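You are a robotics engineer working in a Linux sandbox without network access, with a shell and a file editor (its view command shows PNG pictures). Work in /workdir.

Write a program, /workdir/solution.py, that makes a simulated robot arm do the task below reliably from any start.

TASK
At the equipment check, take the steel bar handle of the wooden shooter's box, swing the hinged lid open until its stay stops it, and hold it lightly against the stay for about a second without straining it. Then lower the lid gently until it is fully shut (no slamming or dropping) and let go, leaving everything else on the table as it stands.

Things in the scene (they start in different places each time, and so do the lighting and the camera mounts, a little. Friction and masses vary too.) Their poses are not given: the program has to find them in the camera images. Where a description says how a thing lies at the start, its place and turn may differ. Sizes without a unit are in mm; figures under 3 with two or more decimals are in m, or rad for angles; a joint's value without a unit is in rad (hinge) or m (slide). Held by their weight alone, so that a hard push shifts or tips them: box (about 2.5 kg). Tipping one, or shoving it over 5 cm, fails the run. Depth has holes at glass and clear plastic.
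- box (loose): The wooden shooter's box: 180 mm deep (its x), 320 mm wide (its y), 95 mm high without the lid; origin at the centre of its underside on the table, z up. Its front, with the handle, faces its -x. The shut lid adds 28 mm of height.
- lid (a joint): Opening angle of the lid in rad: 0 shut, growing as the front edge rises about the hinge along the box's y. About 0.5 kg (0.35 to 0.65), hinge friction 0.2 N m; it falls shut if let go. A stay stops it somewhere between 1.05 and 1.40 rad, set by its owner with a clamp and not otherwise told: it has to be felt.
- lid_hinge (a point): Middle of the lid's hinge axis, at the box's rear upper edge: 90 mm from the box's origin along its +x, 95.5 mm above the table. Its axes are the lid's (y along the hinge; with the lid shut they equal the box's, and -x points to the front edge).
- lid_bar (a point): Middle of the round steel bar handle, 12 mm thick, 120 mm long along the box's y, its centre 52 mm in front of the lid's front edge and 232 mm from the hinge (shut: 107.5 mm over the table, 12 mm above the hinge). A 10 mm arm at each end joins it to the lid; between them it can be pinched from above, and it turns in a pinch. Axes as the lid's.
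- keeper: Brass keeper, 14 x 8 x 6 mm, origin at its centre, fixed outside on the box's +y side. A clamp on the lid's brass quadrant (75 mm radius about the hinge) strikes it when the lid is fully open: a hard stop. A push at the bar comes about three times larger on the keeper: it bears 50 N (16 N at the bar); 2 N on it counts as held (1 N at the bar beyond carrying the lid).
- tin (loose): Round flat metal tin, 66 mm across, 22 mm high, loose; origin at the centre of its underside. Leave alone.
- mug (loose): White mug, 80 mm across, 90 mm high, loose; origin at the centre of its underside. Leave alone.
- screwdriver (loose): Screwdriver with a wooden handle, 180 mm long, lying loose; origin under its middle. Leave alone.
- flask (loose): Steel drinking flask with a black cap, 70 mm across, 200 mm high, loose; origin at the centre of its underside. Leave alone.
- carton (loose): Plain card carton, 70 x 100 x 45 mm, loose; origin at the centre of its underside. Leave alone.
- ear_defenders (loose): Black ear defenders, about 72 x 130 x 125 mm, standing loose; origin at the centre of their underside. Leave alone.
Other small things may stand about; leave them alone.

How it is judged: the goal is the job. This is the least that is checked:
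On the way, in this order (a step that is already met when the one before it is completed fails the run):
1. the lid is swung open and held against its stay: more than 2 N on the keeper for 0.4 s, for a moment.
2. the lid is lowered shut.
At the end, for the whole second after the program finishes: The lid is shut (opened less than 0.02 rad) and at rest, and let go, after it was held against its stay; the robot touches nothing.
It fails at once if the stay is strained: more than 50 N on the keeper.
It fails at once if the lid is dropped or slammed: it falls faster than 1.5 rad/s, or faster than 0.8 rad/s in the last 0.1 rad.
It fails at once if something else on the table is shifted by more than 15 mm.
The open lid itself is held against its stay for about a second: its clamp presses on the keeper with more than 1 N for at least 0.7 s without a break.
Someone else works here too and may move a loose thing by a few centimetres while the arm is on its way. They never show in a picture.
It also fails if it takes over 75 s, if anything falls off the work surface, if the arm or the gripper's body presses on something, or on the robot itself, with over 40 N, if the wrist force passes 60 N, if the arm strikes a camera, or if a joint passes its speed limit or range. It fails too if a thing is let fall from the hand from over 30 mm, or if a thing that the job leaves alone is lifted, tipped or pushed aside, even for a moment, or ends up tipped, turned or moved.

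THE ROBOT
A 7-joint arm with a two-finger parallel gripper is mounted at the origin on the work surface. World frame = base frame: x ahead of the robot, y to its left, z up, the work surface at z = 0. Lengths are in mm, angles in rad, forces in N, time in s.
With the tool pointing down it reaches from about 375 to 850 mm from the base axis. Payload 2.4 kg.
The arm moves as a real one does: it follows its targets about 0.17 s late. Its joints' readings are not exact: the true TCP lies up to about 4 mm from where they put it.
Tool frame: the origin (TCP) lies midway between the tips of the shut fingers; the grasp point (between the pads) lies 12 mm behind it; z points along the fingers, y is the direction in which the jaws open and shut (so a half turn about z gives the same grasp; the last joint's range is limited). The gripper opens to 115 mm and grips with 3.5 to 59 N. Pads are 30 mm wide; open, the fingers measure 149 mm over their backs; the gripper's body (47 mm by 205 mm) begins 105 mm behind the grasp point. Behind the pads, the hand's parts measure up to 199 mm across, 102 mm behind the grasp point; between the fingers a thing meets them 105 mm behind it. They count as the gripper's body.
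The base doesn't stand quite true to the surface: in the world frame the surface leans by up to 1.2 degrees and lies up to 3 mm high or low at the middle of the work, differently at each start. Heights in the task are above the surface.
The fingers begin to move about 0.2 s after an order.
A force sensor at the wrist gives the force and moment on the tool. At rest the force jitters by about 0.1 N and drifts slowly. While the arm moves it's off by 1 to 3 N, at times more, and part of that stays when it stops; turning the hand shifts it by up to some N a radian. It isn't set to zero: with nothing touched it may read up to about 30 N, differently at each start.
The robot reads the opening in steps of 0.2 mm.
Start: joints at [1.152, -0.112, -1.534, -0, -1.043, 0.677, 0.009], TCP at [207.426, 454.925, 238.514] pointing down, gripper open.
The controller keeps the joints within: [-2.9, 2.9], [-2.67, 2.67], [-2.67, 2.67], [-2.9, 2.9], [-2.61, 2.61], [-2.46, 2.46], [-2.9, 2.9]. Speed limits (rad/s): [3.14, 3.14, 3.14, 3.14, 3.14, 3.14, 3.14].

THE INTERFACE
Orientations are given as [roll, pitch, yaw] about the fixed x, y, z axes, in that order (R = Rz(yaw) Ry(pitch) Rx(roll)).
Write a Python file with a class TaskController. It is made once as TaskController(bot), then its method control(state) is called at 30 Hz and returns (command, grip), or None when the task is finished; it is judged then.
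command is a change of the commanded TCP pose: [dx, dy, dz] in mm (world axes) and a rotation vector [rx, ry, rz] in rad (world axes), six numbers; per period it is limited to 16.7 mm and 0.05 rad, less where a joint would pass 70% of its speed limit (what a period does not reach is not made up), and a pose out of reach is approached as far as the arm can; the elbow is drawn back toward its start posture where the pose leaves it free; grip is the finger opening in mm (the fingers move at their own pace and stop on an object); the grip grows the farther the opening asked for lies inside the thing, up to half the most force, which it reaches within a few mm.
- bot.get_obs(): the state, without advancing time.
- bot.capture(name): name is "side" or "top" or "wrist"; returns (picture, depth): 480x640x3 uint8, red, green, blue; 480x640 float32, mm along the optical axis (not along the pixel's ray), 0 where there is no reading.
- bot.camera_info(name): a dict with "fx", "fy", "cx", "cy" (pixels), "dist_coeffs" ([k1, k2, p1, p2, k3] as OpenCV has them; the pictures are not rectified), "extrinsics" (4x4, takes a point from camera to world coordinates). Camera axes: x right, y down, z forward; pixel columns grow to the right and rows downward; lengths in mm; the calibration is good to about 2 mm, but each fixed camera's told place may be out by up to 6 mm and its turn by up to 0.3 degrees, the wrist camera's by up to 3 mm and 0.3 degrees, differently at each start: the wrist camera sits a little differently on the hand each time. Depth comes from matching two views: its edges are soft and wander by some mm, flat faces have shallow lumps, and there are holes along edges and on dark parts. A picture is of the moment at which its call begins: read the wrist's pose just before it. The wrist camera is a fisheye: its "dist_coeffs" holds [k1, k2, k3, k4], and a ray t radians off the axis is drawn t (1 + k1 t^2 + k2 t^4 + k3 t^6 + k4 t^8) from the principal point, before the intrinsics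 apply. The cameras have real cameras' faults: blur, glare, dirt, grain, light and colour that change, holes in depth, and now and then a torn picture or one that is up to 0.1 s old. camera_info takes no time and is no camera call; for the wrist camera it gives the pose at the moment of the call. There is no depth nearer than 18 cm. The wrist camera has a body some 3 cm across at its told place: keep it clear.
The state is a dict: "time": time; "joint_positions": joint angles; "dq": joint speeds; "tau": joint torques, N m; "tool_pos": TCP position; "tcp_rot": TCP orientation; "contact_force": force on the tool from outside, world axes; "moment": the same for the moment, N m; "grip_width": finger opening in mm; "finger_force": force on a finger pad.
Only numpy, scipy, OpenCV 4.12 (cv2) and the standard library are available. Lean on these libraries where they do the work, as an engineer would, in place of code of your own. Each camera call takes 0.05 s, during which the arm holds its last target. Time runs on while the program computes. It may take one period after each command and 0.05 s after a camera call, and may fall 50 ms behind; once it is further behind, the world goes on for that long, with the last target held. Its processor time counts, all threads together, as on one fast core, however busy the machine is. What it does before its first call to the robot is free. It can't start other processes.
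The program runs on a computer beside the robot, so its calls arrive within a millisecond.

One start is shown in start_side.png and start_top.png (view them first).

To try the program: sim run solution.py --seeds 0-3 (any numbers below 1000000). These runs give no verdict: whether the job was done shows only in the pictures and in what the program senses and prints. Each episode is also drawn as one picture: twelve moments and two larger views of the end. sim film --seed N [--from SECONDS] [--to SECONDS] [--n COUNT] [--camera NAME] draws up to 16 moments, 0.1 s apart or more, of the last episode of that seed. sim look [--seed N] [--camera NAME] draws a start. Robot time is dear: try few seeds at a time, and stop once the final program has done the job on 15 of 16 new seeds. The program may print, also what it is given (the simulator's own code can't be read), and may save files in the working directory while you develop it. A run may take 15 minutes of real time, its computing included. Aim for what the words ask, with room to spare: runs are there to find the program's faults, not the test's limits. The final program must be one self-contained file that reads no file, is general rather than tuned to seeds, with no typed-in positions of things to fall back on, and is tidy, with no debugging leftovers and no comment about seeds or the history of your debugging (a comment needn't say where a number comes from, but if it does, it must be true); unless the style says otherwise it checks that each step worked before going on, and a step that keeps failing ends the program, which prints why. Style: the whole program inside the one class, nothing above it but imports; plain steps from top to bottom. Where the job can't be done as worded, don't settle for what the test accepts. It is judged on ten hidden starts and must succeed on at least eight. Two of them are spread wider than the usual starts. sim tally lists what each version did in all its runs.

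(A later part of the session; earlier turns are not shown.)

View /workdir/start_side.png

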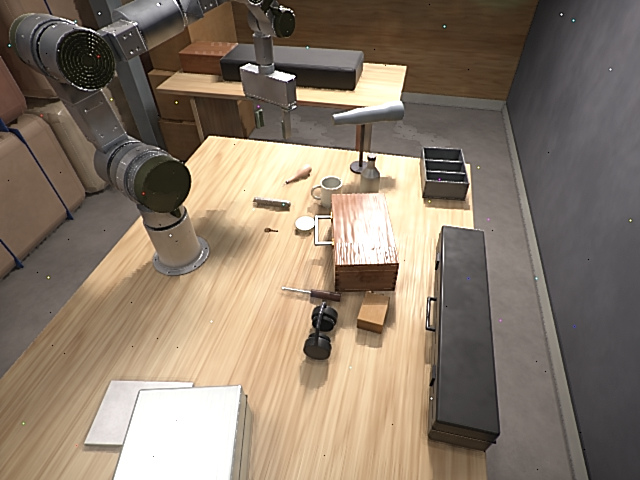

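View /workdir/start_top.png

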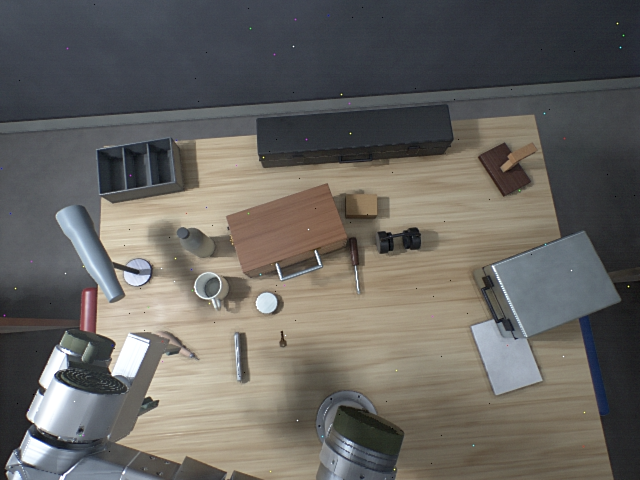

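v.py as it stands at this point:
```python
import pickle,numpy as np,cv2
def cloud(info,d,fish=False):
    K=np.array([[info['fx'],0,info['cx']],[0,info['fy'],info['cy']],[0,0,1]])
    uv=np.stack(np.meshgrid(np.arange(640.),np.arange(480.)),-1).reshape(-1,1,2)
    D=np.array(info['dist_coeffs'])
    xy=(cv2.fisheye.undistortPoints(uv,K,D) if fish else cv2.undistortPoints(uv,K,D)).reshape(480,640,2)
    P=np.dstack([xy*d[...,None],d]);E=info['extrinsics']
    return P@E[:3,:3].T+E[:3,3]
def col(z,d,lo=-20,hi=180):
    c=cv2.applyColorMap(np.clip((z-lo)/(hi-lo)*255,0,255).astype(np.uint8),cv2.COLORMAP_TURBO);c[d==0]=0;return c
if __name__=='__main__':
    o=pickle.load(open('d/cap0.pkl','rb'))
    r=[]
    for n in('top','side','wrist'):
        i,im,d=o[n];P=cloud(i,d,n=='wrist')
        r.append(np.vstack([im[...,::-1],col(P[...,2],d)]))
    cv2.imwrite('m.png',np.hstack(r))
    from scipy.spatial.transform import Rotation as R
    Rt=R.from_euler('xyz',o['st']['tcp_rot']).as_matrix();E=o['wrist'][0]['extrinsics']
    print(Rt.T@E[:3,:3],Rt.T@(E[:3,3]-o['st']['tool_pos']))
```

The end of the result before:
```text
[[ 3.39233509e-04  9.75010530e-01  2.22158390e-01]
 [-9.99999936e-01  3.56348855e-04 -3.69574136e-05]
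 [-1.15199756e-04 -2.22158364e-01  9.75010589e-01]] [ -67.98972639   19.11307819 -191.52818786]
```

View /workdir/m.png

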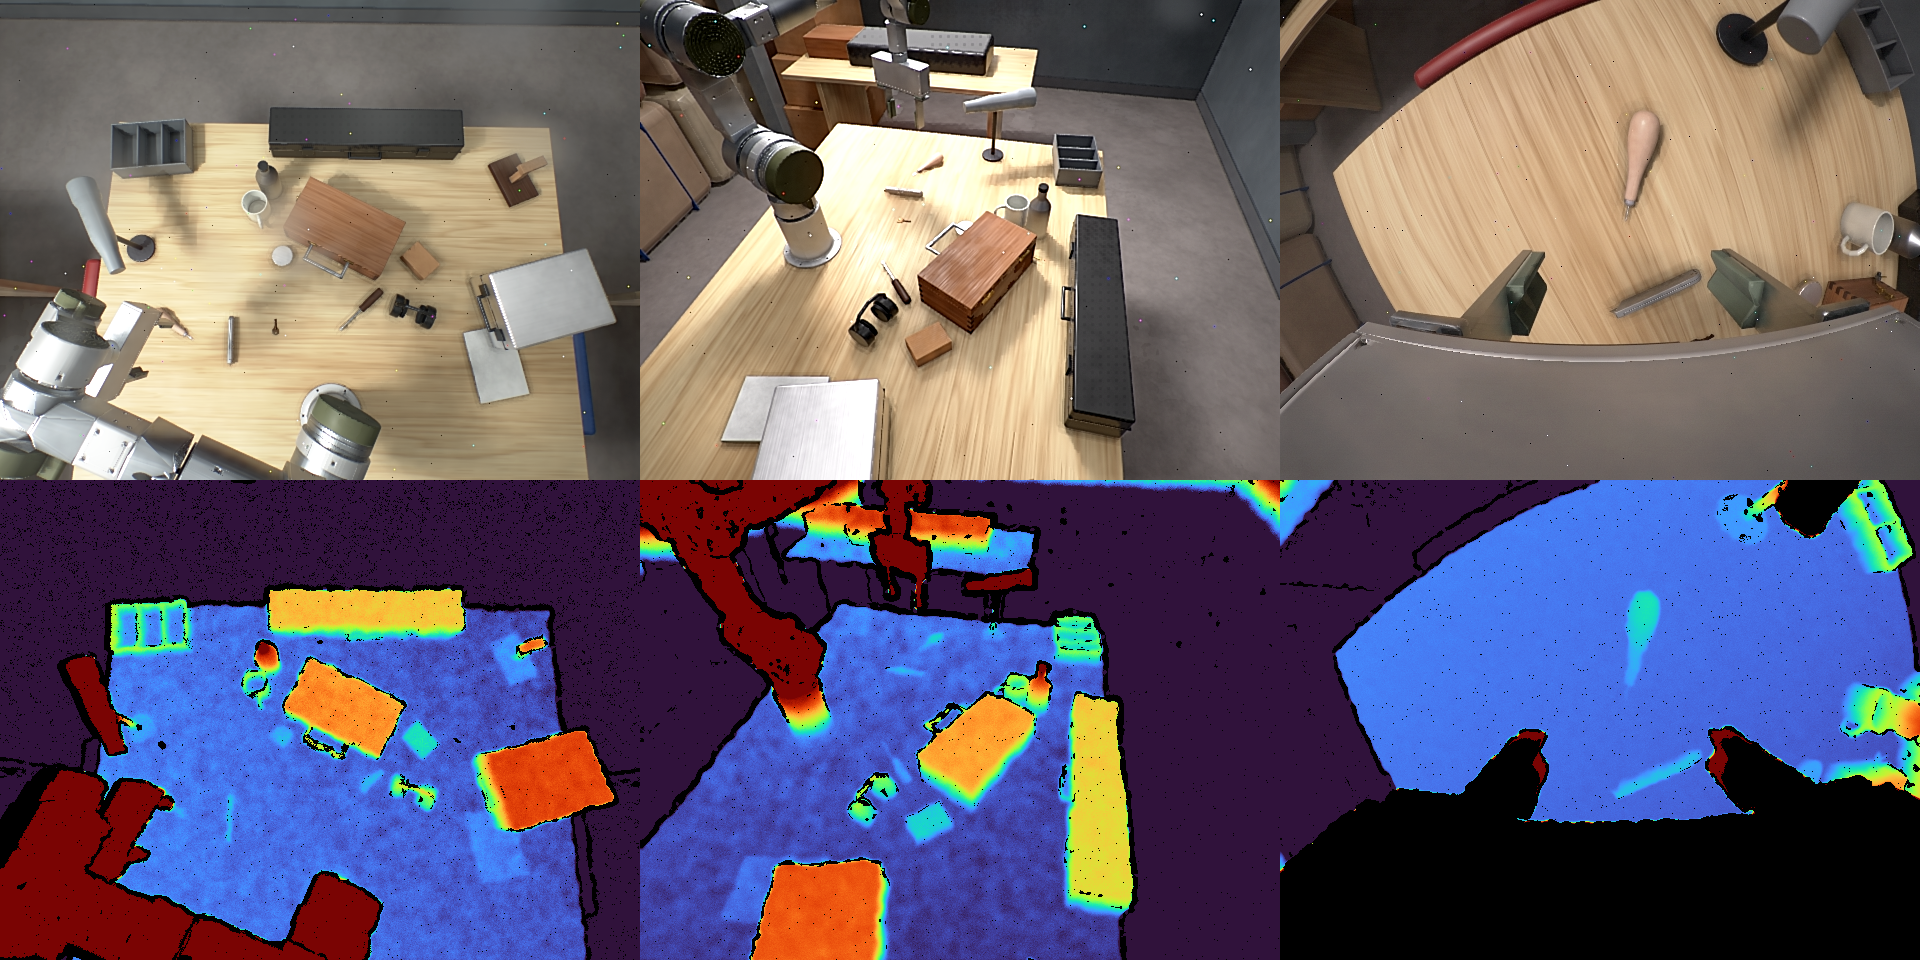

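```bash
cd /workdir; cat > probe.py <<'E'
import pickle, os
import cv2
import numpy as np
from scipy.spatial.transform import Rotation
class TaskController:
    def __init__(s,bot):
        s.bot=bot; s.gen=s.job(); s.grip=115; s.log=[]; s.pics=[]
        s.rays={}
        uv=np.stack(np.meshgrid(np.arange(640.),np.arange(480.)),-1).reshape(-1,1,2)
        for n in('top','wrist'):
            i=bot.camera_info(n)
            K=np.array([[i['fx'],0,i['cx']],[0,i['fy'],i['cy']],[0,0,1]]);D=np.array(i['dist_coeffs'],float)
            xy=(cv2.fisheye.undistortPoints(uv,K,D) if n=='wrist' else cv2.undistortPoints(uv,K,D)).reshape(480,640,2)
            s.rays[n]=np.dstack([xy,np.ones((480,640))])
    def control(s,st):
        s.st=st
        c=next(s.gen,None)
        if c is None:
            pickle.dump((s.log,s.pics),open(f'd/p{len(os.listdir("d"))}.pkl','wb'));return None
        s.log.append(dict(st,cmd=s.p.copy(),g=s.grip))
        return c,s.grip
    def step(s,p,R=None):
        R=s.R if R is None else R
        c=np.r_[p-s.p,(R*s.R.inv()).as_rotvec()];s.p=np.array(p);s.R=R;return c
    def wait(s,t):
        for _ in range(int(t*30)): yield np.zeros(6)
    def move(s,p,R,T):
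        p0,R0=s.p,s.R;rv=(R*R0.inv()).as_rotvec();n=int(T*30)
        for k in range(1,n+1):
            u=k/n;u=u**3*(10-15*u+6*u*u)
            yield s.step(p0+(p-p0)*u,Rotation.from_rotvec(rv*u)*R0)
    def snap(s,n):
        i=s.bot.camera_info(n);im,d=s.bot.capture(n);s.pics.append((n,i,im,d,s.st));return i,im,d
    def job(s):
        s.p=s.st['tool_pos'].copy();s.R=Rotation.from_euler('xyz',s.st['tcp_rot'])
        yield from s.wait(.7)
        s.p=s.st['tool_pos'].copy();s.R=Rotation.from_euler('xyz',s.st['tcp_rot'])
        i,im,d=s.snap('top');E=i['extrinsics']
        P=(s.rays['top']*d[...,None])@E[:3,:3].T+E[:3,3]
        m=(d>0)&(abs(P[...,2]-123)<16)&(P[...,0]<800)&(abs(P[...,1])<400)&(P[...,0]>300)
        m=cv2.morphologyEx(cv2.morphologyEx(m.astype(np.uint8),cv2.MORPH_CLOSE,np.ones((3,3))),cv2.MORPH_OPEN,np.ones((7,7)))
        n,l,stt,_=cv2.connectedComponentsWithStats(m);k=1+np.argmax(stt[1:,4])
        c,wh,a=cv2.minAreaRect(P[(l==k)&(d>0)][:,:2].astype(np.float32))
        a=np.radians(a)+(np.pi/2 if wh[0]>wh[1] else 0);a=(a+np.pi/2)%np.pi-np.pi/2
        print(c,wh,a)
        B=Rotation.from_euler('z',a);c=np.r_[c,0]
        R=Rotation.from_euler('xyz',[np.pi,0,a-np.pi/2])
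        yield from s.move(s.p+[0,0,70],s.R,1)
        for q,T,g in(([-60,-60,280],3,115),([-142,0,230],1.5,50),([-142,0,160],1.5,50)):
            s.grip=g
            yield from s.move(c+B.apply(q),R,T)
            yield from s.wait(.8)
            print(s.p,s.st['tool_pos'],s.st['tcp_rot'],s.st['joint_positions'].round(2))
            s.snap('wrist');yield np.zeros(6)
        s.snap('side')
        s.grip=12
        yield from s.move(c+B.apply([-142,0,200]),R,1)
        s.snap('wrist')
        h=c+B.apply([90,0,95.5+40])
        f=lambda t:h+B.apply([-232*np.cos(t)+12*np.sin(t),0,232*np.sin(t)+12*np.cos(t)])
        t=.25
        yield from s.move(f(t),R,1)
        while t<.95:
            t+=.25/30;yield s.step(f(t))
        for v in(.05,.025,.05):
            for _ in range(70):
                t+=v/30;yield s.step(f(t))
            yield from s.wait(1)
        yield from s.move(f(1.45),R,1)
        yield from s.wait(.7)
        print(s.p,s.st['tool_pos'],s.st['tcp_rot'],s.st['joint_positions'].round(2))
E
sim run probe.py --seeds 0; ls d; python3 -c "import matplotlib"
```

```text
seed 0: ran (28.38 s, 0.05 s of it while the program computed)
  peaks (forces smoothed over 0.04 s; joint_speed as a share of its limit): {'wrist_N': 1.31, 'joint_speed': 0.29}
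  printed:
    (557.5831298828125, -31.566299438476562) (323.7601623535156, 188.71807861328125) -0.42975297352554165
    [478.04023281 -61.11164638 280.        ] [480.45090423 -55.63534852 288.62111731] [ 3.14137169  0.01838497 -2.0005061 ] [-0.12 -0.16 -1.48  0.02 -1.08  0.74 -1.26]
    [428.49537447  27.59746822 230.        ] [430.91770398  33.06390877 238.61769464] [ 3.1413533   0.01841384 -2.00063447] [ 0.07 -0.31 -1.69  0.02 -1.13  0.62 -1.07]
    [428.49537447  27.59746822 160.        ] [430.96509618  33.07595775 168.64244722] [ 3.14148168  0.01850517 -2.00059005] [ 0.07 -0.3  -1.82  0.02 -1.09  0.52 -1.07]
    [624.81413594 -62.3797535  367.25544715] [627.49638819 -56.89349948 376.45743882] [-3.14076041  0.01856685 -2.00040008] [-0.1   0.27 -0.91  0.02 -0.89  1.07 -1.23]
seed 0 drawn, picture: /workdir/pics/film_2_0.png
1 run
cap0.pkl
p1.pkl
Traceback (most recent call last):
  File "<string>", line 1, in <module>
    import matplotlib
ModuleNotFoundError: No module named 'matplotlib'
```

```bash
cd /workdir; cat > pl.py <<'E'
import numpy as np,cv2
def plot(t,rows,fn='m.png',W=1700,H=220):
    out=[]
    cols=[(0,0,220),(0,150,0),(220,0,0),(0,0,0),(200,0,200)]
    for name,Y in rows:
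        Y=np.array(Y,float).reshape(len(t),-1);im=np.full((H,W,3),255,np.uint8)
        lo,hi=np.nanmin(Y),np.nanmax(Y);hi+=1e-6
        X=(t-t[0])/(t[-1]-t[0])*(W-70)+60
        for s in np.arange(np.ceil(t[0]),t[-1],1):
            x=int((s-t[0])/(t[-1]-t[0])*(W-70)+60);cv2.line(im,(x,0),(x,H),(230,230,230));cv2.putText(im,'%d'%s,(x,H-2),0,.35,(0,0,0))
        for v in np.linspace(lo,hi,6):
            y=int(H-14-(v-lo)/(hi-lo)*(H-28));cv2.line(im,(60,y),(W,y),(220,220,220));cv2.putText(im,'%.2f'%v,(0,y+4),0,.4,(0,0,0))
        for k in range(Y.shape[1]):
            cv2.polylines(im,[np.c_[X,H-14-(np.nan_to_num(Y[:,k],nan=lo)-lo)/(hi-lo)*(H-28)].astype(np.int32)],False,cols[k%5])
        cv2.putText(im,name,(70,12),0,.5,(0,0,0));out.append(im)
    cv2.imwrite(fn,np.vstack(out))
E
python3 -c "
import pickle,numpy as np,cv2
from v import *
from pl import plot
log,pics=pickle.load(open('d/p1.pkl','rb'))
r=[np.vstack([im[...,::-1],col(cloud(i,d,n=='wrist')[...,2],d,60,140)]) for n,i,im,d,st in pics if n=='wrist']
cv2.imwrite('m.png',np.hstack(r))
g=lambda k:np.array([l[k] for l in log])
e=g('tool_pos')-g('cmd')
plot(g('time'),[('pos',g('tool_pos')),('err',np.clip(e-e[25],-4,4)),('F',g('contact_force')-g('contact_force')[15]),('M',g('moment')-g('moment')[15]),('grip',g('grip_width'))],'m2.png')
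print(g('tool_pos')[:25])
"
```

View /workdir/m.png

View /workdir/m2.png

View /workdir/pics/film_2_0.png

```text
[[204.71840238 448.84033266 229.01354909]
 [204.72853956 449.01385631 229.20922593]
 [204.95639425 449.50177246 229.86692811]
 [205.16022034 449.77266894 230.30173026]
 [205.06769038 449.56231438 230.05289327]
 [204.83365151 449.17845605 229.47617046]
 [204.70593752 448.98147607 229.17758128]
 [204.82092238 449.15686066 229.42850366]
 [205.03114842 449.49978903 229.92671592]
 [205.09292047 449.63883388 230.12688279]
 [204.96201603 449.45235428 229.85704616]
 [204.82041719 449.1784723  229.46659578]
 [204.78914454 449.07955813 229.32032864]
 [204.90709117 449.24496769 229.56702848]
 [205.00518989 449.50626906 229.92784004]
 [205.00850255 449.55512526 229.98849926]
 [204.93886665 449.36522256 229.73844468]
 [204.84650109 449.16776579 229.48308674]
 [204.84140239 449.15887774 229.44749526]
 [204.90049329 449.32552177 229.67127963]
 [204.98825233 449.47877128 229.89445327]
 [204.99926563 449.46643369 229.88858126]
 [204.85287743 449.20623134 229.51037046]
 [204.89703847 449.29348661 229.62027999]
 [204.96788814 449.42666733 229.81137868]]
```

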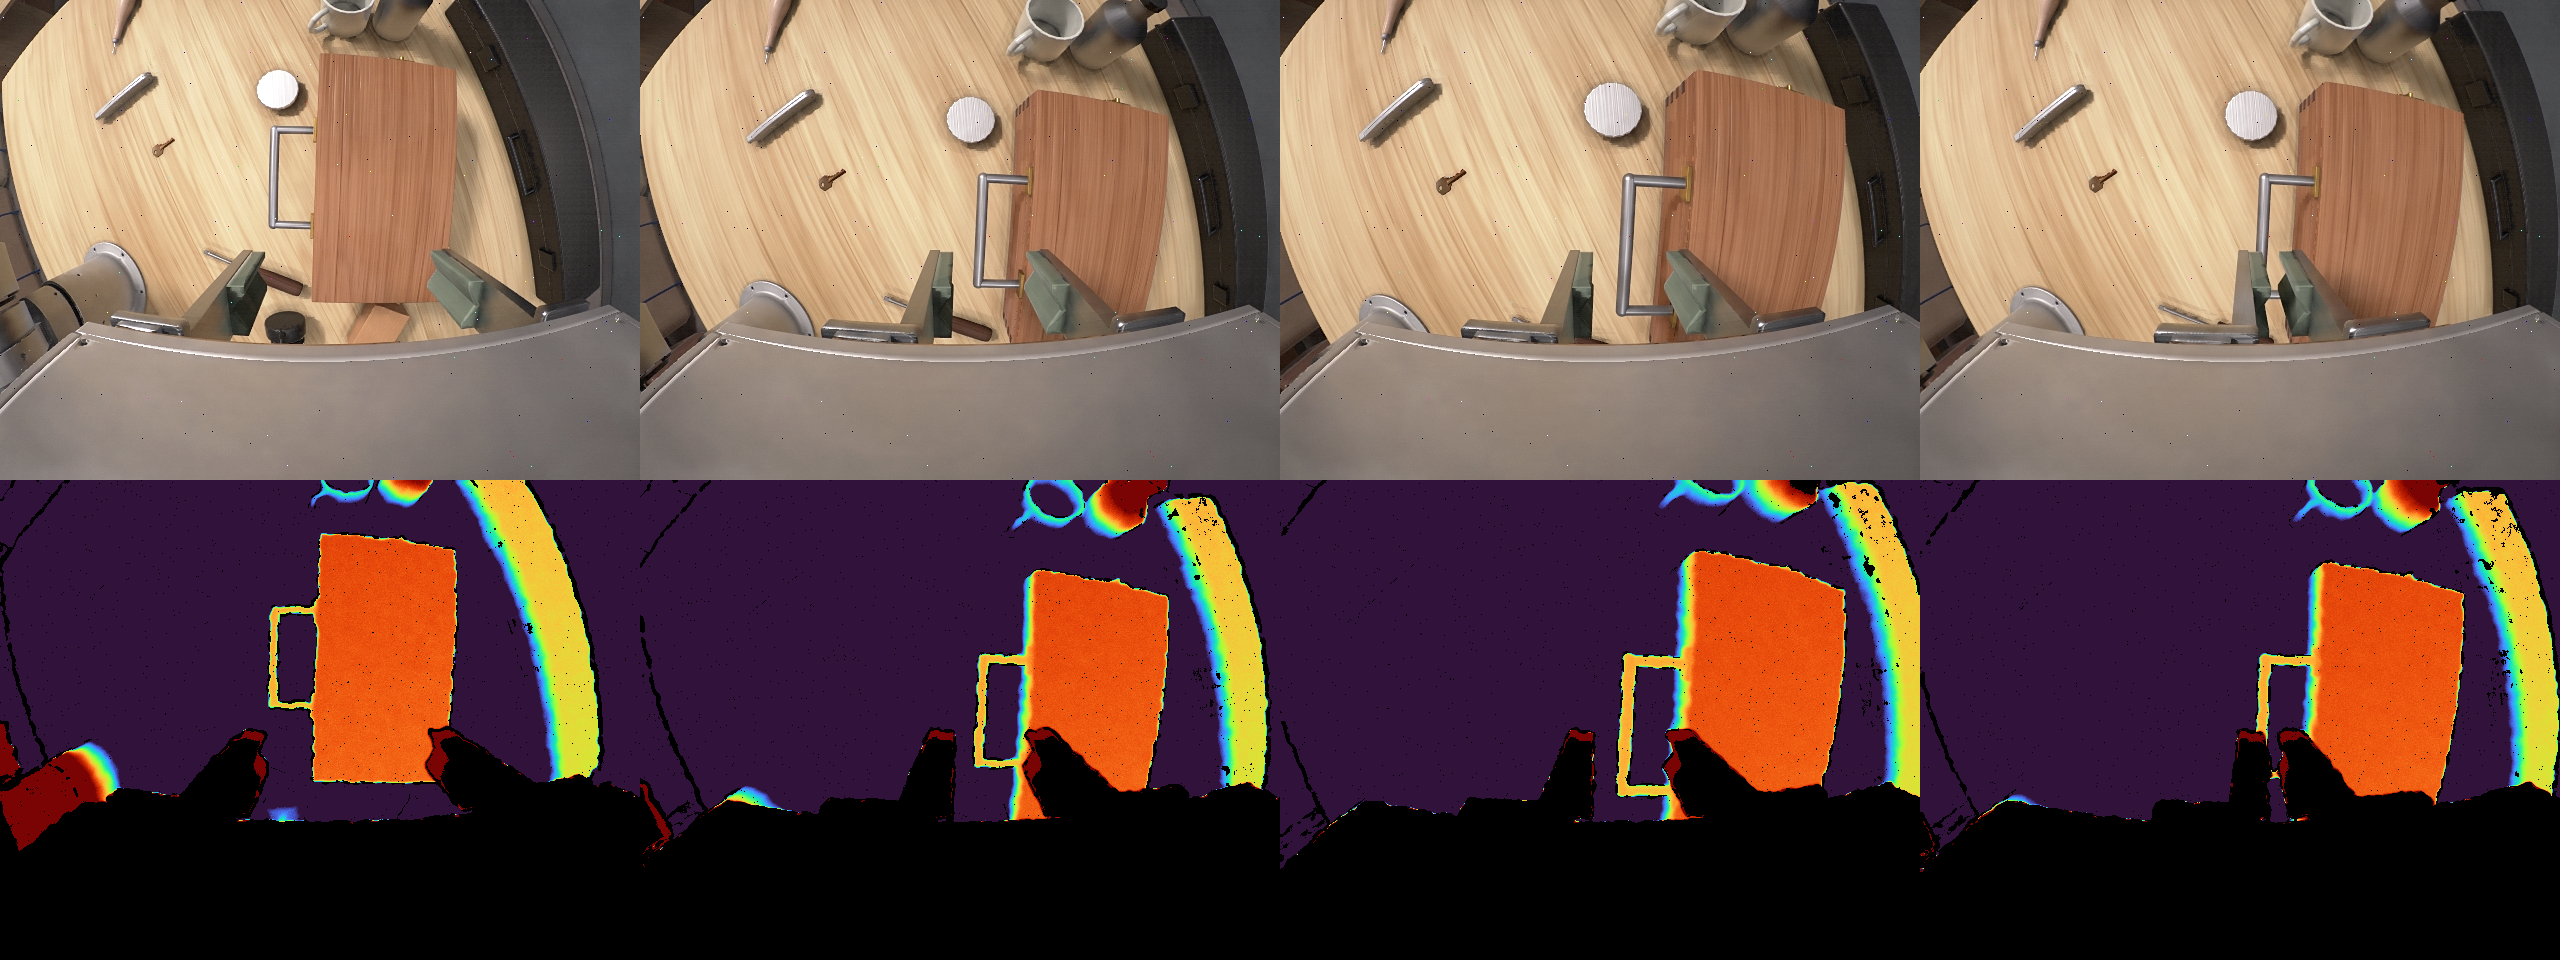

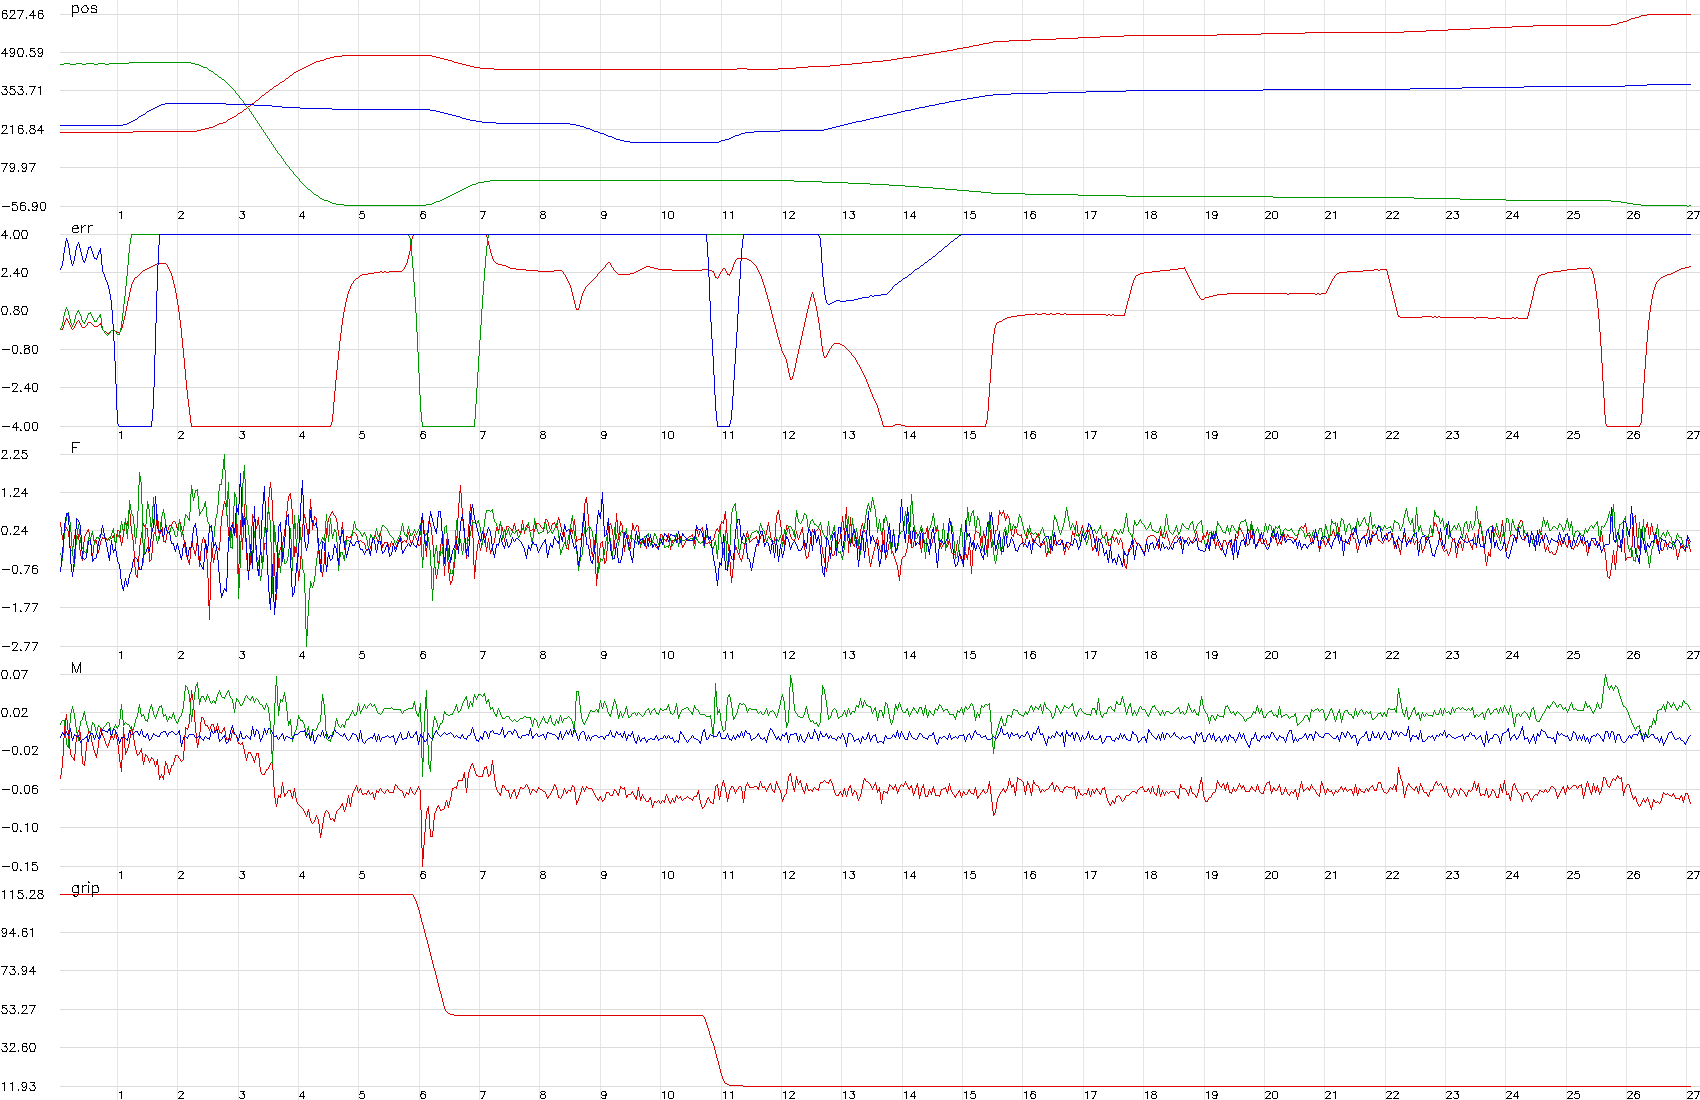

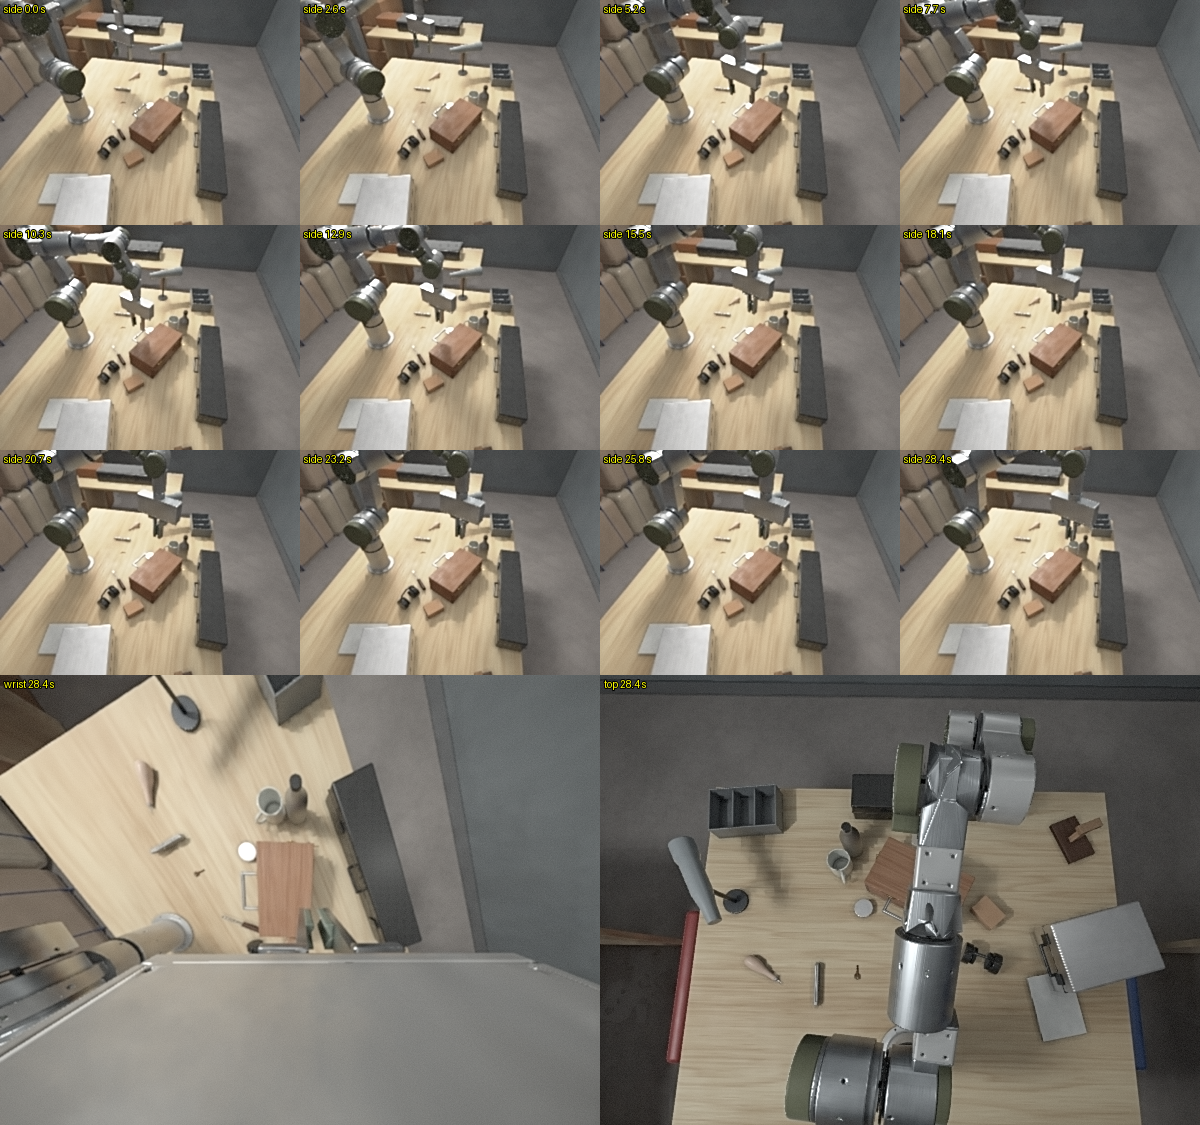

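```bash
cd /workdir; python3 -c "
import pickle,numpy as np,cv2
from v import *
from scipy.spatial.transform import Rotation as Ro
log,pics=pickle.load(open('d/p1.pkl','rb'))
W=[p for p in pics if p[0]=='wrist']
a=cv2.resize(W[0][2][235:345,200:510,::-1],None,fx=5,fy=5,interpolation=cv2.INTER_CUBIC)
B=Ro.from_euler('z',-0.42975).as_matrix()
ims=[]
for n,i,im,d,st in W[:3]:
    P=(cloud(i,d,True)-[557.6,-31.6,0])@B
    m=(d>0)&(abs(P[...,1])<40)&(P[...,0]>-170)&(P[...,0]<-70)&(P[...,2]>80)&(P[...,2]<140)
    o=np.full((400,516,3),255,np.uint8)
    for p in P[m]: cv2.circle(o,(int((p[0]+170)*5),int((145-p[2])*5)),1,(0,0,0))
    ims.append(o)
    q=P[m&(P[...,0]<-120)&(P[...,2]>100)];print(np.percentile(q[:,0],[2,50,98]),np.percentile(q[:,2],[10,50,90]),np.polyfit(q[:,1],q[:,0],1))
    q=P[(d>0)&(abs(P[...,0])<70)&(abs(P[...,1])<120)&(abs(P[...,2]-123)<15)];print(np.linalg.lstsq(np.c_[q[:,:2],np.ones(len(q))],q[:,2],rcond=None)[0])
    q=P[(d>0)&(abs(P[...,0])<400)&(abs(P[...,1])<400)&(abs(P[...,2])<12)];print(np.linalg.lstsq(np.c_[q[:,:2],np.ones(len(q))],q[:,2],rcond=None)[0])
    T=(cloud(i,d,True)-st['tool_pos'])@Ro.from_euler('xyz',st['tcp_rot']).as_matrix()
    q=T[(d>0)&(d<215)]
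    for s in(-1,1): print('finger',np.percentile(q[q[:,1]*s>0],[2,50,98],axis=0).round(1).tolist())
cv2.imwrite('m.png',np.vstack([a[:,:1548],np.hstack(ims)]))
"
```

View /workdir/m.png

```text
[-143.80487902 -137.3373844  -134.15236865] [106.15010162 113.93290255 115.77688087] [ 2.38959636e-02 -1.37741407e+02]
[-4.18924786e-03  1.11886104e-02  1.24739204e+02]
[-0.00410133  0.01067392  1.69898612]
finger [[-12.8, -90.8, -24.5], [3.2, -61.7, -13.3], [38.8, -58.3, 6.3]]
finger [[-12.8, 56.4, -47.8], [81.4, 392.1, -19.9], [129.0, 433.7, 6.9]]
[-144.86541862 -139.11309405 -133.04581683] [105.39493204 114.12997158 115.86019196] [ 4.86702768e-02 -1.39005284e+02]
[-6.94179333e-03  9.77327046e-03  1.24786391e+02]
[-0.00434738  0.01128239  1.77270525]
finger [[-269.1, -200.8, -23.5], [-12.7, -38.0, -3.5], [31.3, -26.4, 70.7]]
finger [[-13.8, 24.3, -49.5], [79.1, 364.8, -28.6], [149.7, 431.6, 2.1]]
[-144.57656425 -139.33601164 -133.07129842] [107.85643524 114.52341296 115.84635817] [ 4.82407122e-02 -1.39439325e+02]
[-5.82527807e-03  1.05725709e-02  1.24717884e+02]
[-0.00396831  0.01149994  1.76391468]
finger [[-338.6, -433.9, -18.9], [-240.9, -299.0, 59.4], [10.6, -27.8, 74.1]]
finger [[-14.3, 24.1, -28.2], [-11.4, 30.8, -12.8], [56.0, 162.1, 10.6]]
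```

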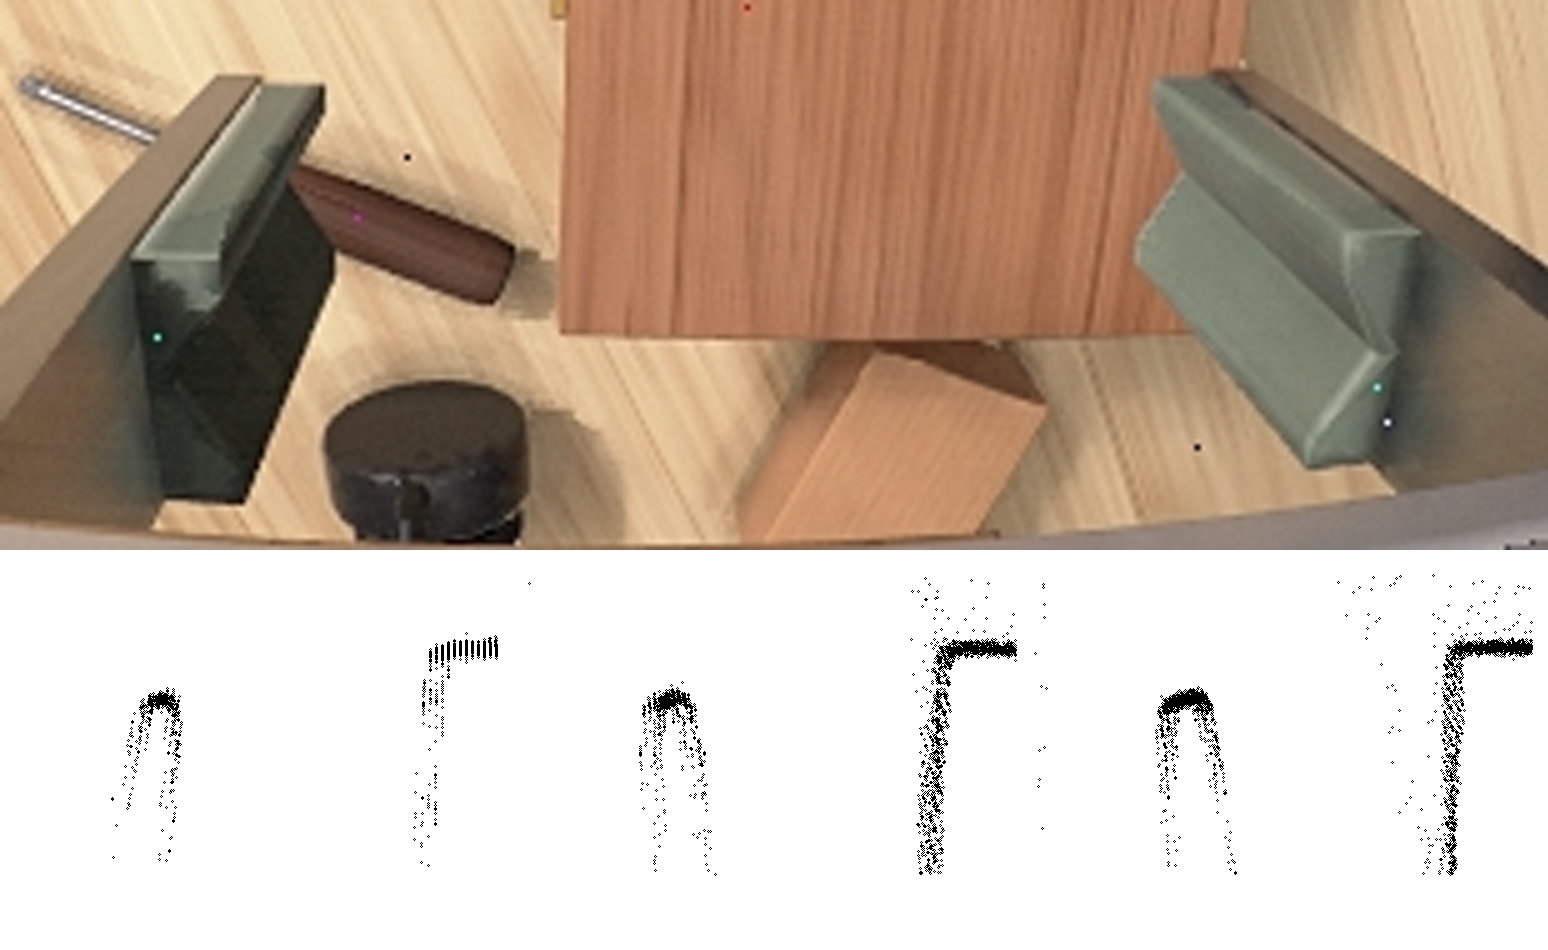

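```bash
cd /workdir; cat > solution.py <<'E'
from collections import deque

import cv2
import numpy as np
from scipy.optimize import least_squares
from scipy.spatial.transform import Rotation


class TaskController:
    """Opens the shooter's box against its stay, holds it there and shuts it again.

    The hand points down throughout and the round bar turns in a light pinch.
    Each step is a generator that yields one arm command per control period.
    Units: mm, rad, N, s.
    """

    class Failure(Exception):
        """A step did not work; the message says why."""

    DT = 1 / 30

    # The box, in its own frame.
    LID_HALF = np.array([90.0, 160.0])
    LID_TOP = 123.0
    BAR = np.array([-142.0, 0.0, 107.5])
    BAR_THICKNESS = 12.0
    HINGE_TO_BAR = np.array([-232.0, 0.0, 12.0])
    RADIUS = float(np.linalg.norm(HINGE_TO_BAR))
    STAY_RANGE = (1.05, 1.40)

    # Places for the TCP, in the box's frame.
    OVERVIEW = np.array([-60.0, -60.0, 290.0])
    HOVER = np.array([-142.0, 0.0, 155.0])
    TRAVEL_HEIGHT = 310.0
    GRASP_DEPTH = 20.0      # the fingertips reach this far below the bar's axis

    OPEN = 50.0             # leaves the rear finger clear of the lid's front edge
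    PINCH_FORCE = 14.0
    HOLD_FORCE = 3.0        # at the bar, beyond carrying the lid
    HOLD_TIME = 1.1
    SEAT_FORCE = 2.5        # down on the bar, to feel that the lid is shut
    FORCE_LIMIT = 12.0
    GIVE = 0.5              # mm/s by which the hand yields to each N

    SWING_SPEED = 0.3       # rad/s
    FEEL_SPEED = 0.03       # rad/s

    def __init__(self, bot):
        self.bot = bot
        self.rays = {name: self.pixel_rays(name) for name in ("top", "wrist")}
        self.state = bot.get_obs()
        self.pos = self.rot = None      # the commanded TCP pose
        self.grip = 115.0
        self.readings = deque(maxlen=12)
        self.zero = np.zeros(3)
        self.box_pos = self.box_rot = None
        self.hinge = None               # the point that the TCP circles about
        self.angle = 0.0                # the commanded lid angle
        self.steps = self.job()

    def control(self, state):
        self.state = state
        self.readings.append(np.array(state["contact_force"]))
        command = next(self.steps, None)
        return None if command is None else (command, self.grip)

    # ---------------------------------------------------------------- the job

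    def job(self):
        try:
            yield from self.rise()
            yield from self.find_box()
            yield from self.take_bar()
            try:
                yield from self.open_lid()
                yield from self.hold_against_stay()
            finally:
                yield from self.lower_lid()
                yield from self.let_go()
            yield from self.check_shut()
            print("Done: the lid was held against its stay and is shut again.")
        except self.Failure as failure:
            print(f"Stopped: {failure}.")

    def rise(self):
        """Goes straight up, clear of everything on the table."""
        self.take_pose_as_commanded()
        yield from self.move([*self.pos[:2], self.TRAVEL_HEIGHT], self.rot)
        yield from self.wait(0.6)
        self.take_pose_as_commanded()

    def find_box(self):
        """Finds the box from the top camera, then more exactly from the wrist."""
        yield from self.look("top")
        yield from self.move(self.on_box(self.OVERVIEW), self.hand_rot())
        yield from self.settle()
        yield from self.look("wrist")

    def take_bar(self):
        """Pinches the middle of the bar from above."""
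        for _ in range(3):
            self.grip = self.OPEN
            yield from self.hover_over_bar()
            self.zero = self.force(12) + self.zero
            grasp = self.on_box(self.BAR - [0, 0, self.GRASP_DEPTH])
            if (yield from self.move(grasp, self.rot, speed=50, guard=5.0)):
                if (yield from self.pinch()):
                    self.hinge = self.pos - self.box_rot.apply(self.HINGE_TO_BAR)
                    return
            yield from self.let_go()
        raise self.Failure("could not take hold of the bar")

    def hover_over_bar(self):
        """Moves over the bar until a fresh look agrees: the box may have been moved."""
        for _ in range(4):
            yield from self.move(self.on_box(self.HOVER), self.hand_rot())
            yield from self.settle()
            yield from self.look("wrist")
            if np.linalg.norm(self.on_box(self.HOVER) - self.pos) < 4:
                yield from self.move(self.on_box(self.HOVER), self.hand_rot())
                return
        raise self.Failure("the box is not seen in the same place twice")

    def pinch(self):
        """Shuts the jaws slowly, yielding so that they centre on the bar."""
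        yield from self.wait(0.5)
        self.zero = self.force(8) + self.zero
        across = self.box_rot.apply([1, 0, 0])
        self.grip = self.BAR_THICKNESS + 12
        steady = 0
        for _ in range(int(7 / self.DT)):
            push = self.force(3) @ across
            if self.state["finger_force"] < 1:
                self.grip -= 6 * self.DT
            else:
                self.grip -= 0.1 * (self.PINCH_FORCE - self.state["finger_force"]) * self.DT
            yield self.step(self.pos + self.GIVE * push * self.DT * across)
            firm = abs(self.state["finger_force"] - self.PINCH_FORCE) < 3
            steady = steady + 1 if firm and abs(push) < 1 else 0
            if steady > 8:
                return self.holding()
        return False

    def open_lid(self):
        """Swings the lid to a little short of the lowest place the stay can be."""
        yield from self.swing_to(self.STAY_RANGE[0] - 0.12)

    def hold_against_stay(self):
        """Creeps on until the stay is felt, then keeps a light push on it."""
        carried = deque(maxlen=45)
        for _ in range(30):
            yield from self.swing(self.FEEL_SPEED)
            carried.append(self.lift(1))
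        held = 0.0
        deadline = self.state["time"] + 25
        while held < self.HOLD_TIME:
            if self.angle > self.STAY_RANGE[1] + 0.1 or self.state["time"] > deadline:
                raise self.Failure("the stay was not felt")
            push = self.lift(3) - np.median(carried)
            if push < self.HOLD_FORCE / 4:
                carried.append(self.lift(1))
                yield from self.swing(self.FEEL_SPEED)
            else:
                yield from self.swing(self.GIVE * (self.HOLD_FORCE - push) / self.RADIUS)
            held = held + self.DT if push > self.HOLD_FORCE / 2 else 0.0

    def lower_lid(self):
        """Swings the lid back and creeps down until it is felt to seat."""
        yield from self.swing_to(min(self.angle, 0.08))
        while self.lift(3) > -self.SEAT_FORCE:
            if self.angle < -0.1:
                raise self.Failure("the lid was not felt to shut")
            yield from self.swing(-self.FEEL_SPEED)
        for _ in range(15):
            yield from self.swing(self.GIVE * (-self.SEAT_FORCE / 2 - self.lift(3)) / self.RADIUS)

    def let_go(self):
        """Opens the jaws and lifts the hand clear."""
        self.grip = self.OPEN
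        yield from self.wait(0.8)
        if self.state["grip_width"] < self.OPEN - 5:
            raise self.Failure("the jaws did not open")
        yield from self.move([*self.pos[:2], self.on_box(self.HOVER)[2] + 30], self.rot)
        yield from self.wait(0.5)

    def check_shut(self):
        """The lid is only recognised when it lies flat at its shut height."""
        yield from self.look("wrist")

    # ---------------------------------------------------------------- moving

    def take_pose_as_commanded(self):
        self.pos = np.array(self.state["tool_pos"])
        self.rot = Rotation.from_euler("xyz", self.state["tcp_rot"])

    def on_box(self, point):
        return self.box_pos + self.box_rot.apply(point)

    def hand_rot(self):
        """Pointing down, jaws across the bar, camera toward the box's +y."""
        return self.box_rot * Rotation.from_euler("xyz", [np.pi, 0, -np.pi / 2])

    def step(self, pos, rot=None):
        """The command that takes the commanded pose to the given one."""
        rot = self.rot if rot is None else rot
        command = np.r_[pos - self.pos, (rot * self.rot.inv()).as_rotvec()]
        self.pos, self.rot = pos, rot
        return command

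    def wait(self, seconds):
        for _ in range(round(seconds / self.DT)):
            yield np.zeros(6)

    def move(self, pos, rot, speed=170.0, guard=np.inf):
        """Moves smoothly in a straight line. False if a force over `guard` stopped it."""
        start_pos, start_rot = self.pos, self.rot
        shift, turn = pos - start_pos, (rot * start_rot.inv()).as_rotvec()
        seconds = 0.3 + max(np.linalg.norm(shift) / speed, np.linalg.norm(turn) / 0.6)
        for u in np.linspace(0, 1, int(seconds / self.DT) + 1)[1:]:
            if np.linalg.norm(self.force(2)) > guard:
                return False
            u = u * u * (3 - 2 * u)
            yield self.step(start_pos + u * shift, Rotation.from_rotvec(u * turn) * start_rot)
        return True

    def settle(self):
        """Waits for the arm to stop and checks that it has arrived."""
        yield from self.wait(0.6)

    # ---------------------------------------------------------------- holding the lid

    def force(self, count):
        """The force on the tool, averaged over the last `count` periods."""
        return np.mean(list(self.readings)[-count:], axis=0) - self.zero

    def holding(self):
        return abs(self.state["grip_width"] - self.BAR_THICKNESS) < 4 and self.state["finger_force"] > 2

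    def arm_of_bar(self):
        """From the hinge to the bar at the commanded lid angle."""
        return (self.box_rot * Rotation.from_euler("y", self.angle)).apply(self.HINGE_TO_BAR)

    def opening_direction(self):
        return np.cross(self.box_rot.apply([0, 1, 0]), self.arm_of_bar()) / self.RADIUS

    def lift(self, count):
        """The hand's force on the bar in the direction that opens the lid."""
        return -self.force(count) @ self.opening_direction()

    def swing(self, rate):
        """One period along the lid's arc, yielding to any force across the arc."""
        if not self.holding():
            raise self.Failure("the bar slipped from the jaws")
        across = self.force(3) + self.lift(3) * self.opening_direction()
        self.hinge = self.hinge + self.GIVE * across * self.DT
        self.angle += rate * self.DT
        yield self.step(self.hinge + self.arm_of_bar())

    def swing_to(self, goal):
        """Swings the lid to an angle, with a soft start and a soft end."""
        sign, rate = np.sign(goal - self.angle), 0.0
        while (left := sign * (goal - self.angle)) > 0:
            if sign * self.lift(3) > self.FORCE_LIMIT:
                raise self.Failure("the lid is blocked")
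            rate = min(rate + 0.3 * self.DT, self.SWING_SPEED, np.sqrt(0.6 * left) + self.FEEL_SPEED)
            yield from self.swing(sign * rate)

    # ---------------------------------------------------------------- seeing

    def pixel_rays(self, camera):
        """Each pixel's ray in the camera's frame, scaled to unit depth."""
        info = self.bot.camera_info(camera)
        matrix = np.array([[info["fx"], 0, info["cx"]], [0, info["fy"], info["cy"]], [0, 0, 1]])
        pixels = np.dstack(np.meshgrid(np.arange(640.0), np.arange(480.0))).reshape(-1, 1, 2)
        undistort = cv2.fisheye.undistortPoints if camera == "wrist" else cv2.undistortPoints
        xy = undistort(pixels, matrix, np.array(info["dist_coeffs"], float))
        return np.dstack([xy.reshape(480, 640, 2), np.ones((480, 640))])

    def look(self, camera):
        """Updates the pose of the shut box, trying a few pictures."""
        for _ in range(5):
            camera_pose = np.array(self.bot.camera_info(camera)["extrinsics"])
            _, depth = self.bot.capture(camera)
            try:
                self.box_pos, self.box_rot = self.locate_box(camera, camera_pose, depth)
            except self.Failure as failure:
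                reason = failure
                yield from self.wait(0.2)
            else:
                yield from self.wait(self.DT)
                return
        raise self.Failure(f"{reason} in the {camera} camera")

    def locate_box(self, camera, camera_pose, depth):
        """The box's position and rotation in the world, from one depth picture."""
        rays = self.rays[camera] @ camera_pose[:3, :3].T
        points = camera_pose[:3, 3] + rays * np.where(depth > 0, depth, np.nan)[..., None]

        # From here on, work in the frame of the leaning table.
        table_pos, table_rot = self.fit_table(points[::4, ::4].reshape(-1, 3))
        axes = table_rot.as_matrix()
        points, rays, eye = (points - table_pos) @ axes, rays @ axes, (camera_pose[:3, 3] - table_pos) @ axes

        # Each ray either ends on the plane of the lid's top, passes through it, or tells nothing.
        on_plane = np.abs(points[..., 2] - self.LID_TOP) < 8
        through = points[..., 2] < self.LID_TOP - 8
        reach = (self.LID_TOP - eye[2]) / np.minimum(rays[..., 2], -0.01)
        crossings = eye[:2] + rays[..., :2] * reach[..., None]

        pose = self.match_lid(crossings, on_plane, through)
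        x, y, yaw = self.fit_outline(crossings, on_plane, through, pose)
        pos, rot = np.array([x, y, 0.0]), Rotation.from_euler("z", yaw)
        if camera == "wrist":
            pos += rot.apply(self.bar_offset((points.reshape(-1, 3) - pos) @ rot.as_matrix()))
        return table_pos + table_rot.apply(pos), table_rot * rot

    def fit_table(self, points):
        """A frame on the work surface, near the world's."""
        points = points[(np.abs(points[:, 2]) < 30) & (np.hypot(points[:, 0], points[:, 1]) < 900)]
        if len(points) < 500:
            raise self.Failure("the table is not seen")
        design = np.c_[points[:, :2], np.ones(len(points))]
        slope_x, slope_y, height = least_squares(
            lambda plane: design @ plane - points[:, 2], np.zeros(3), lambda _: design,
            loss="cauchy", f_scale=2.0, x_scale=[0.01, 0.01, 5]).x
        return np.array([0, 0, height]), Rotation.from_rotvec([slope_y, -slope_x, 0])

    def match_lid(self, crossings, on_plane, through):
        """Rough (x, y, yaw) of a lid-sized flat top with free space around it."""
        cell, rim = 5.0, 25.0
        corner, size = np.array([100.0, -700.0]), np.array([190, 280])
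        span = np.c_[corner, corner + cell * size]
        solid, free = (np.histogram2d(*crossings[mask].T, size, span)[0] for mask in (on_plane, through))
        evidence = np.sign(solid - free).astype(np.float32)

        offsets = cell * np.moveaxis(np.mgrid[-45:46, -45:46], 0, -1)
        best_score, best_pose = -np.inf, None
        for yaw in np.radians(np.arange(-90, 90, 3)):
            outside = self.outside_lid(offsets, (0, 0, yaw))
            template = np.select([outside < 0, outside < rim], [1, -1]).astype(np.float32)
            score = cv2.filter2D(evidence, -1, template, borderType=cv2.BORDER_CONSTANT)
            # Open table earns the rim's share for nothing, so the flat top must outweigh it.
            _, peak, _, (column, row) = cv2.minMaxLoc(score)
            if peak > best_score:
                best_score, best_pose = peak, (*(corner + cell * (np.array([row, column]) + 0.5)), yaw)
        if best_score < 0.5 * 4 * self.LID_HALF.prod() / cell ** 2:
            raise self.Failure("the shut lid is not seen")
        return best_pose

    def outside_lid(self, xy, pose):
        """How far points lie outside the outline of a lid at (x, y, yaw); negative inside."""
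        cos, sin = np.cos(pose[2]), np.sin(pose[2])
        local = (xy - pose[:2]) @ np.array([[cos, -sin], [sin, cos]])
        return (np.abs(local) - self.LID_HALF).max(axis=-1)

    def fit_outline(self, crossings, on_plane, through, pose):
        """Refines (x, y, yaw) on the lid's edges, allowing for their softness in depth."""
        top = cv2.morphologyEx(on_plane.astype(np.uint8), cv2.MORPH_CLOSE, np.ones((3, 3)))
        border = top > cv2.erode(top, np.ones((3, 3)))
        edge = crossings[border & (cv2.dilate(through.astype(np.uint8), np.ones((9, 9))) > 0)]
        edge = edge[np.abs(self.outside_lid(edge, pose)) < 15]
        if len(edge) < 150:
            raise self.Failure("the lid's edges are not seen")
        fit = least_squares(lambda p: self.outside_lid(edge, p[:3]) - p[3], [*pose, 0.0],
                            loss="cauchy", f_scale=2.0, x_scale=[1, 1, 0.01, 1])
        if np.median(np.abs(fit.fun)) > 3 or abs(fit.x[3]) > 6:
            raise self.Failure("the lid's outline does not fit")
        return fit.x[:3]

    def bar_offset(self, points):
        """How far the bar is seen from where the lid's outline puts it; points in the box's frame."""
        crest = self.BAR + [0, 0, self.BAR_THICKNESS / 2]
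        points = points[(np.abs(points - crest) < [15, 45, 5]).all(axis=1)]
        if len(points) < 60:
            raise self.Failure("the bar is not seen")
        return np.array([np.median(points[:, 0]) - crest[0], 0, 0])
E
cat > mk.sh <<'E'
#!/bin/bash
# builds dev.py: solution + logging
{ cat solution.py; cat <<'P'


import pickle, os
_B = TaskController
class TaskController(_B):
    def __init__(s, bot):
        s.log=[]; s.pics=[]; s.last=None
        super().__init__(bot)
    def locate_box(s, cam, pose, depth):
        s.pics.append((cam,pose,depth))
        try: p,r=super().locate_box(cam,pose,depth)
        except s.Failure as f:
            print('  look fail',cam,f); raise
        print('  %.1f %s'%(s.state['time'],cam),(p+r.apply(s.BAR)).round(1),np.degrees(r.as_euler('xyz')).round(2))
        return p,r
    def control(s, st):
        out=super().control(st)
        g=s.steps; names=[]
        while g is not None and g.gi_frame is not None:
            names.append(g.gi_code.co_name); g=g.gi_yieldfrom
        ph=names[1] if len(names)>1 else ''
        if 'pinch' in names: ph='pinch'
        H=s.hinge is not None
        s.log.append(dict(st,cmd=s.pos.copy(),g=s.grip,ph=ph,ang=s.angle,F=s.force(1),lift=s.lift(1) if H else 0,
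            hinge=s.box_rot.inv().apply(s.hinge-s.box_pos) if H else np.full(3,np.nan), Fb=s.box_rot.inv().apply(s.force(1)) if s.box_rot is not None else np.zeros(3)))
        if ph!=s.last: print('%.1f %s ang %.3f'%(st['time'],ph,s.angle)); s.last=ph
        if out is None:
            import time
            fn='d/r_%d.pkl'%(len(os.listdir('d'))); 
            while os.path.exists(fn): fn=fn[:-4]+'x.pkl'
            print(fn); pickle.dump((s.log,s.pics,s.rays),open(fn,'wb'))
        return out
P
} > dev.py
E
chmod +x mk.sh; ./mk.sh
cat > off.py <<'E'
import pickle,numpy as np,time
from solution import TaskController
log,pics=pickle.load(open('d/p1.pkl','rb'))
class B:
    def camera_info(s,n): return [p[1] for p in pics if p[0]==n][0]
    def get_obs(s): return {}
c=TaskController(B())
for n,i,im,d,st in pics:
    if n=='side':continue
    t=time.process_time()
    try:
        p,r=c.locate_box(n,i['extrinsics'],d);print(n,(p+r.apply(c.BAR)).round(1),np.degrees(r.as_euler('xyz')).round(2),time.process_time()-t)
    except c.Failure as f: print(f)
E
python3 off.py
```

```text
the lid's outline does not fit
wrist [434.7  29.9 109.6] [  0.63   0.3  -26.55] 0.42453828799999993
wrist [432.2  28.5 109.7] [  0.67   0.34 -26.46] 0.6126697430000003
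wrist [432.1  29.2 109.6] [  0.69   0.35 -26.89] 0.676564172
wrist [432.2  28.8 109.6] [  0.68   0.35 -26.63] 0.6231564889999999
```

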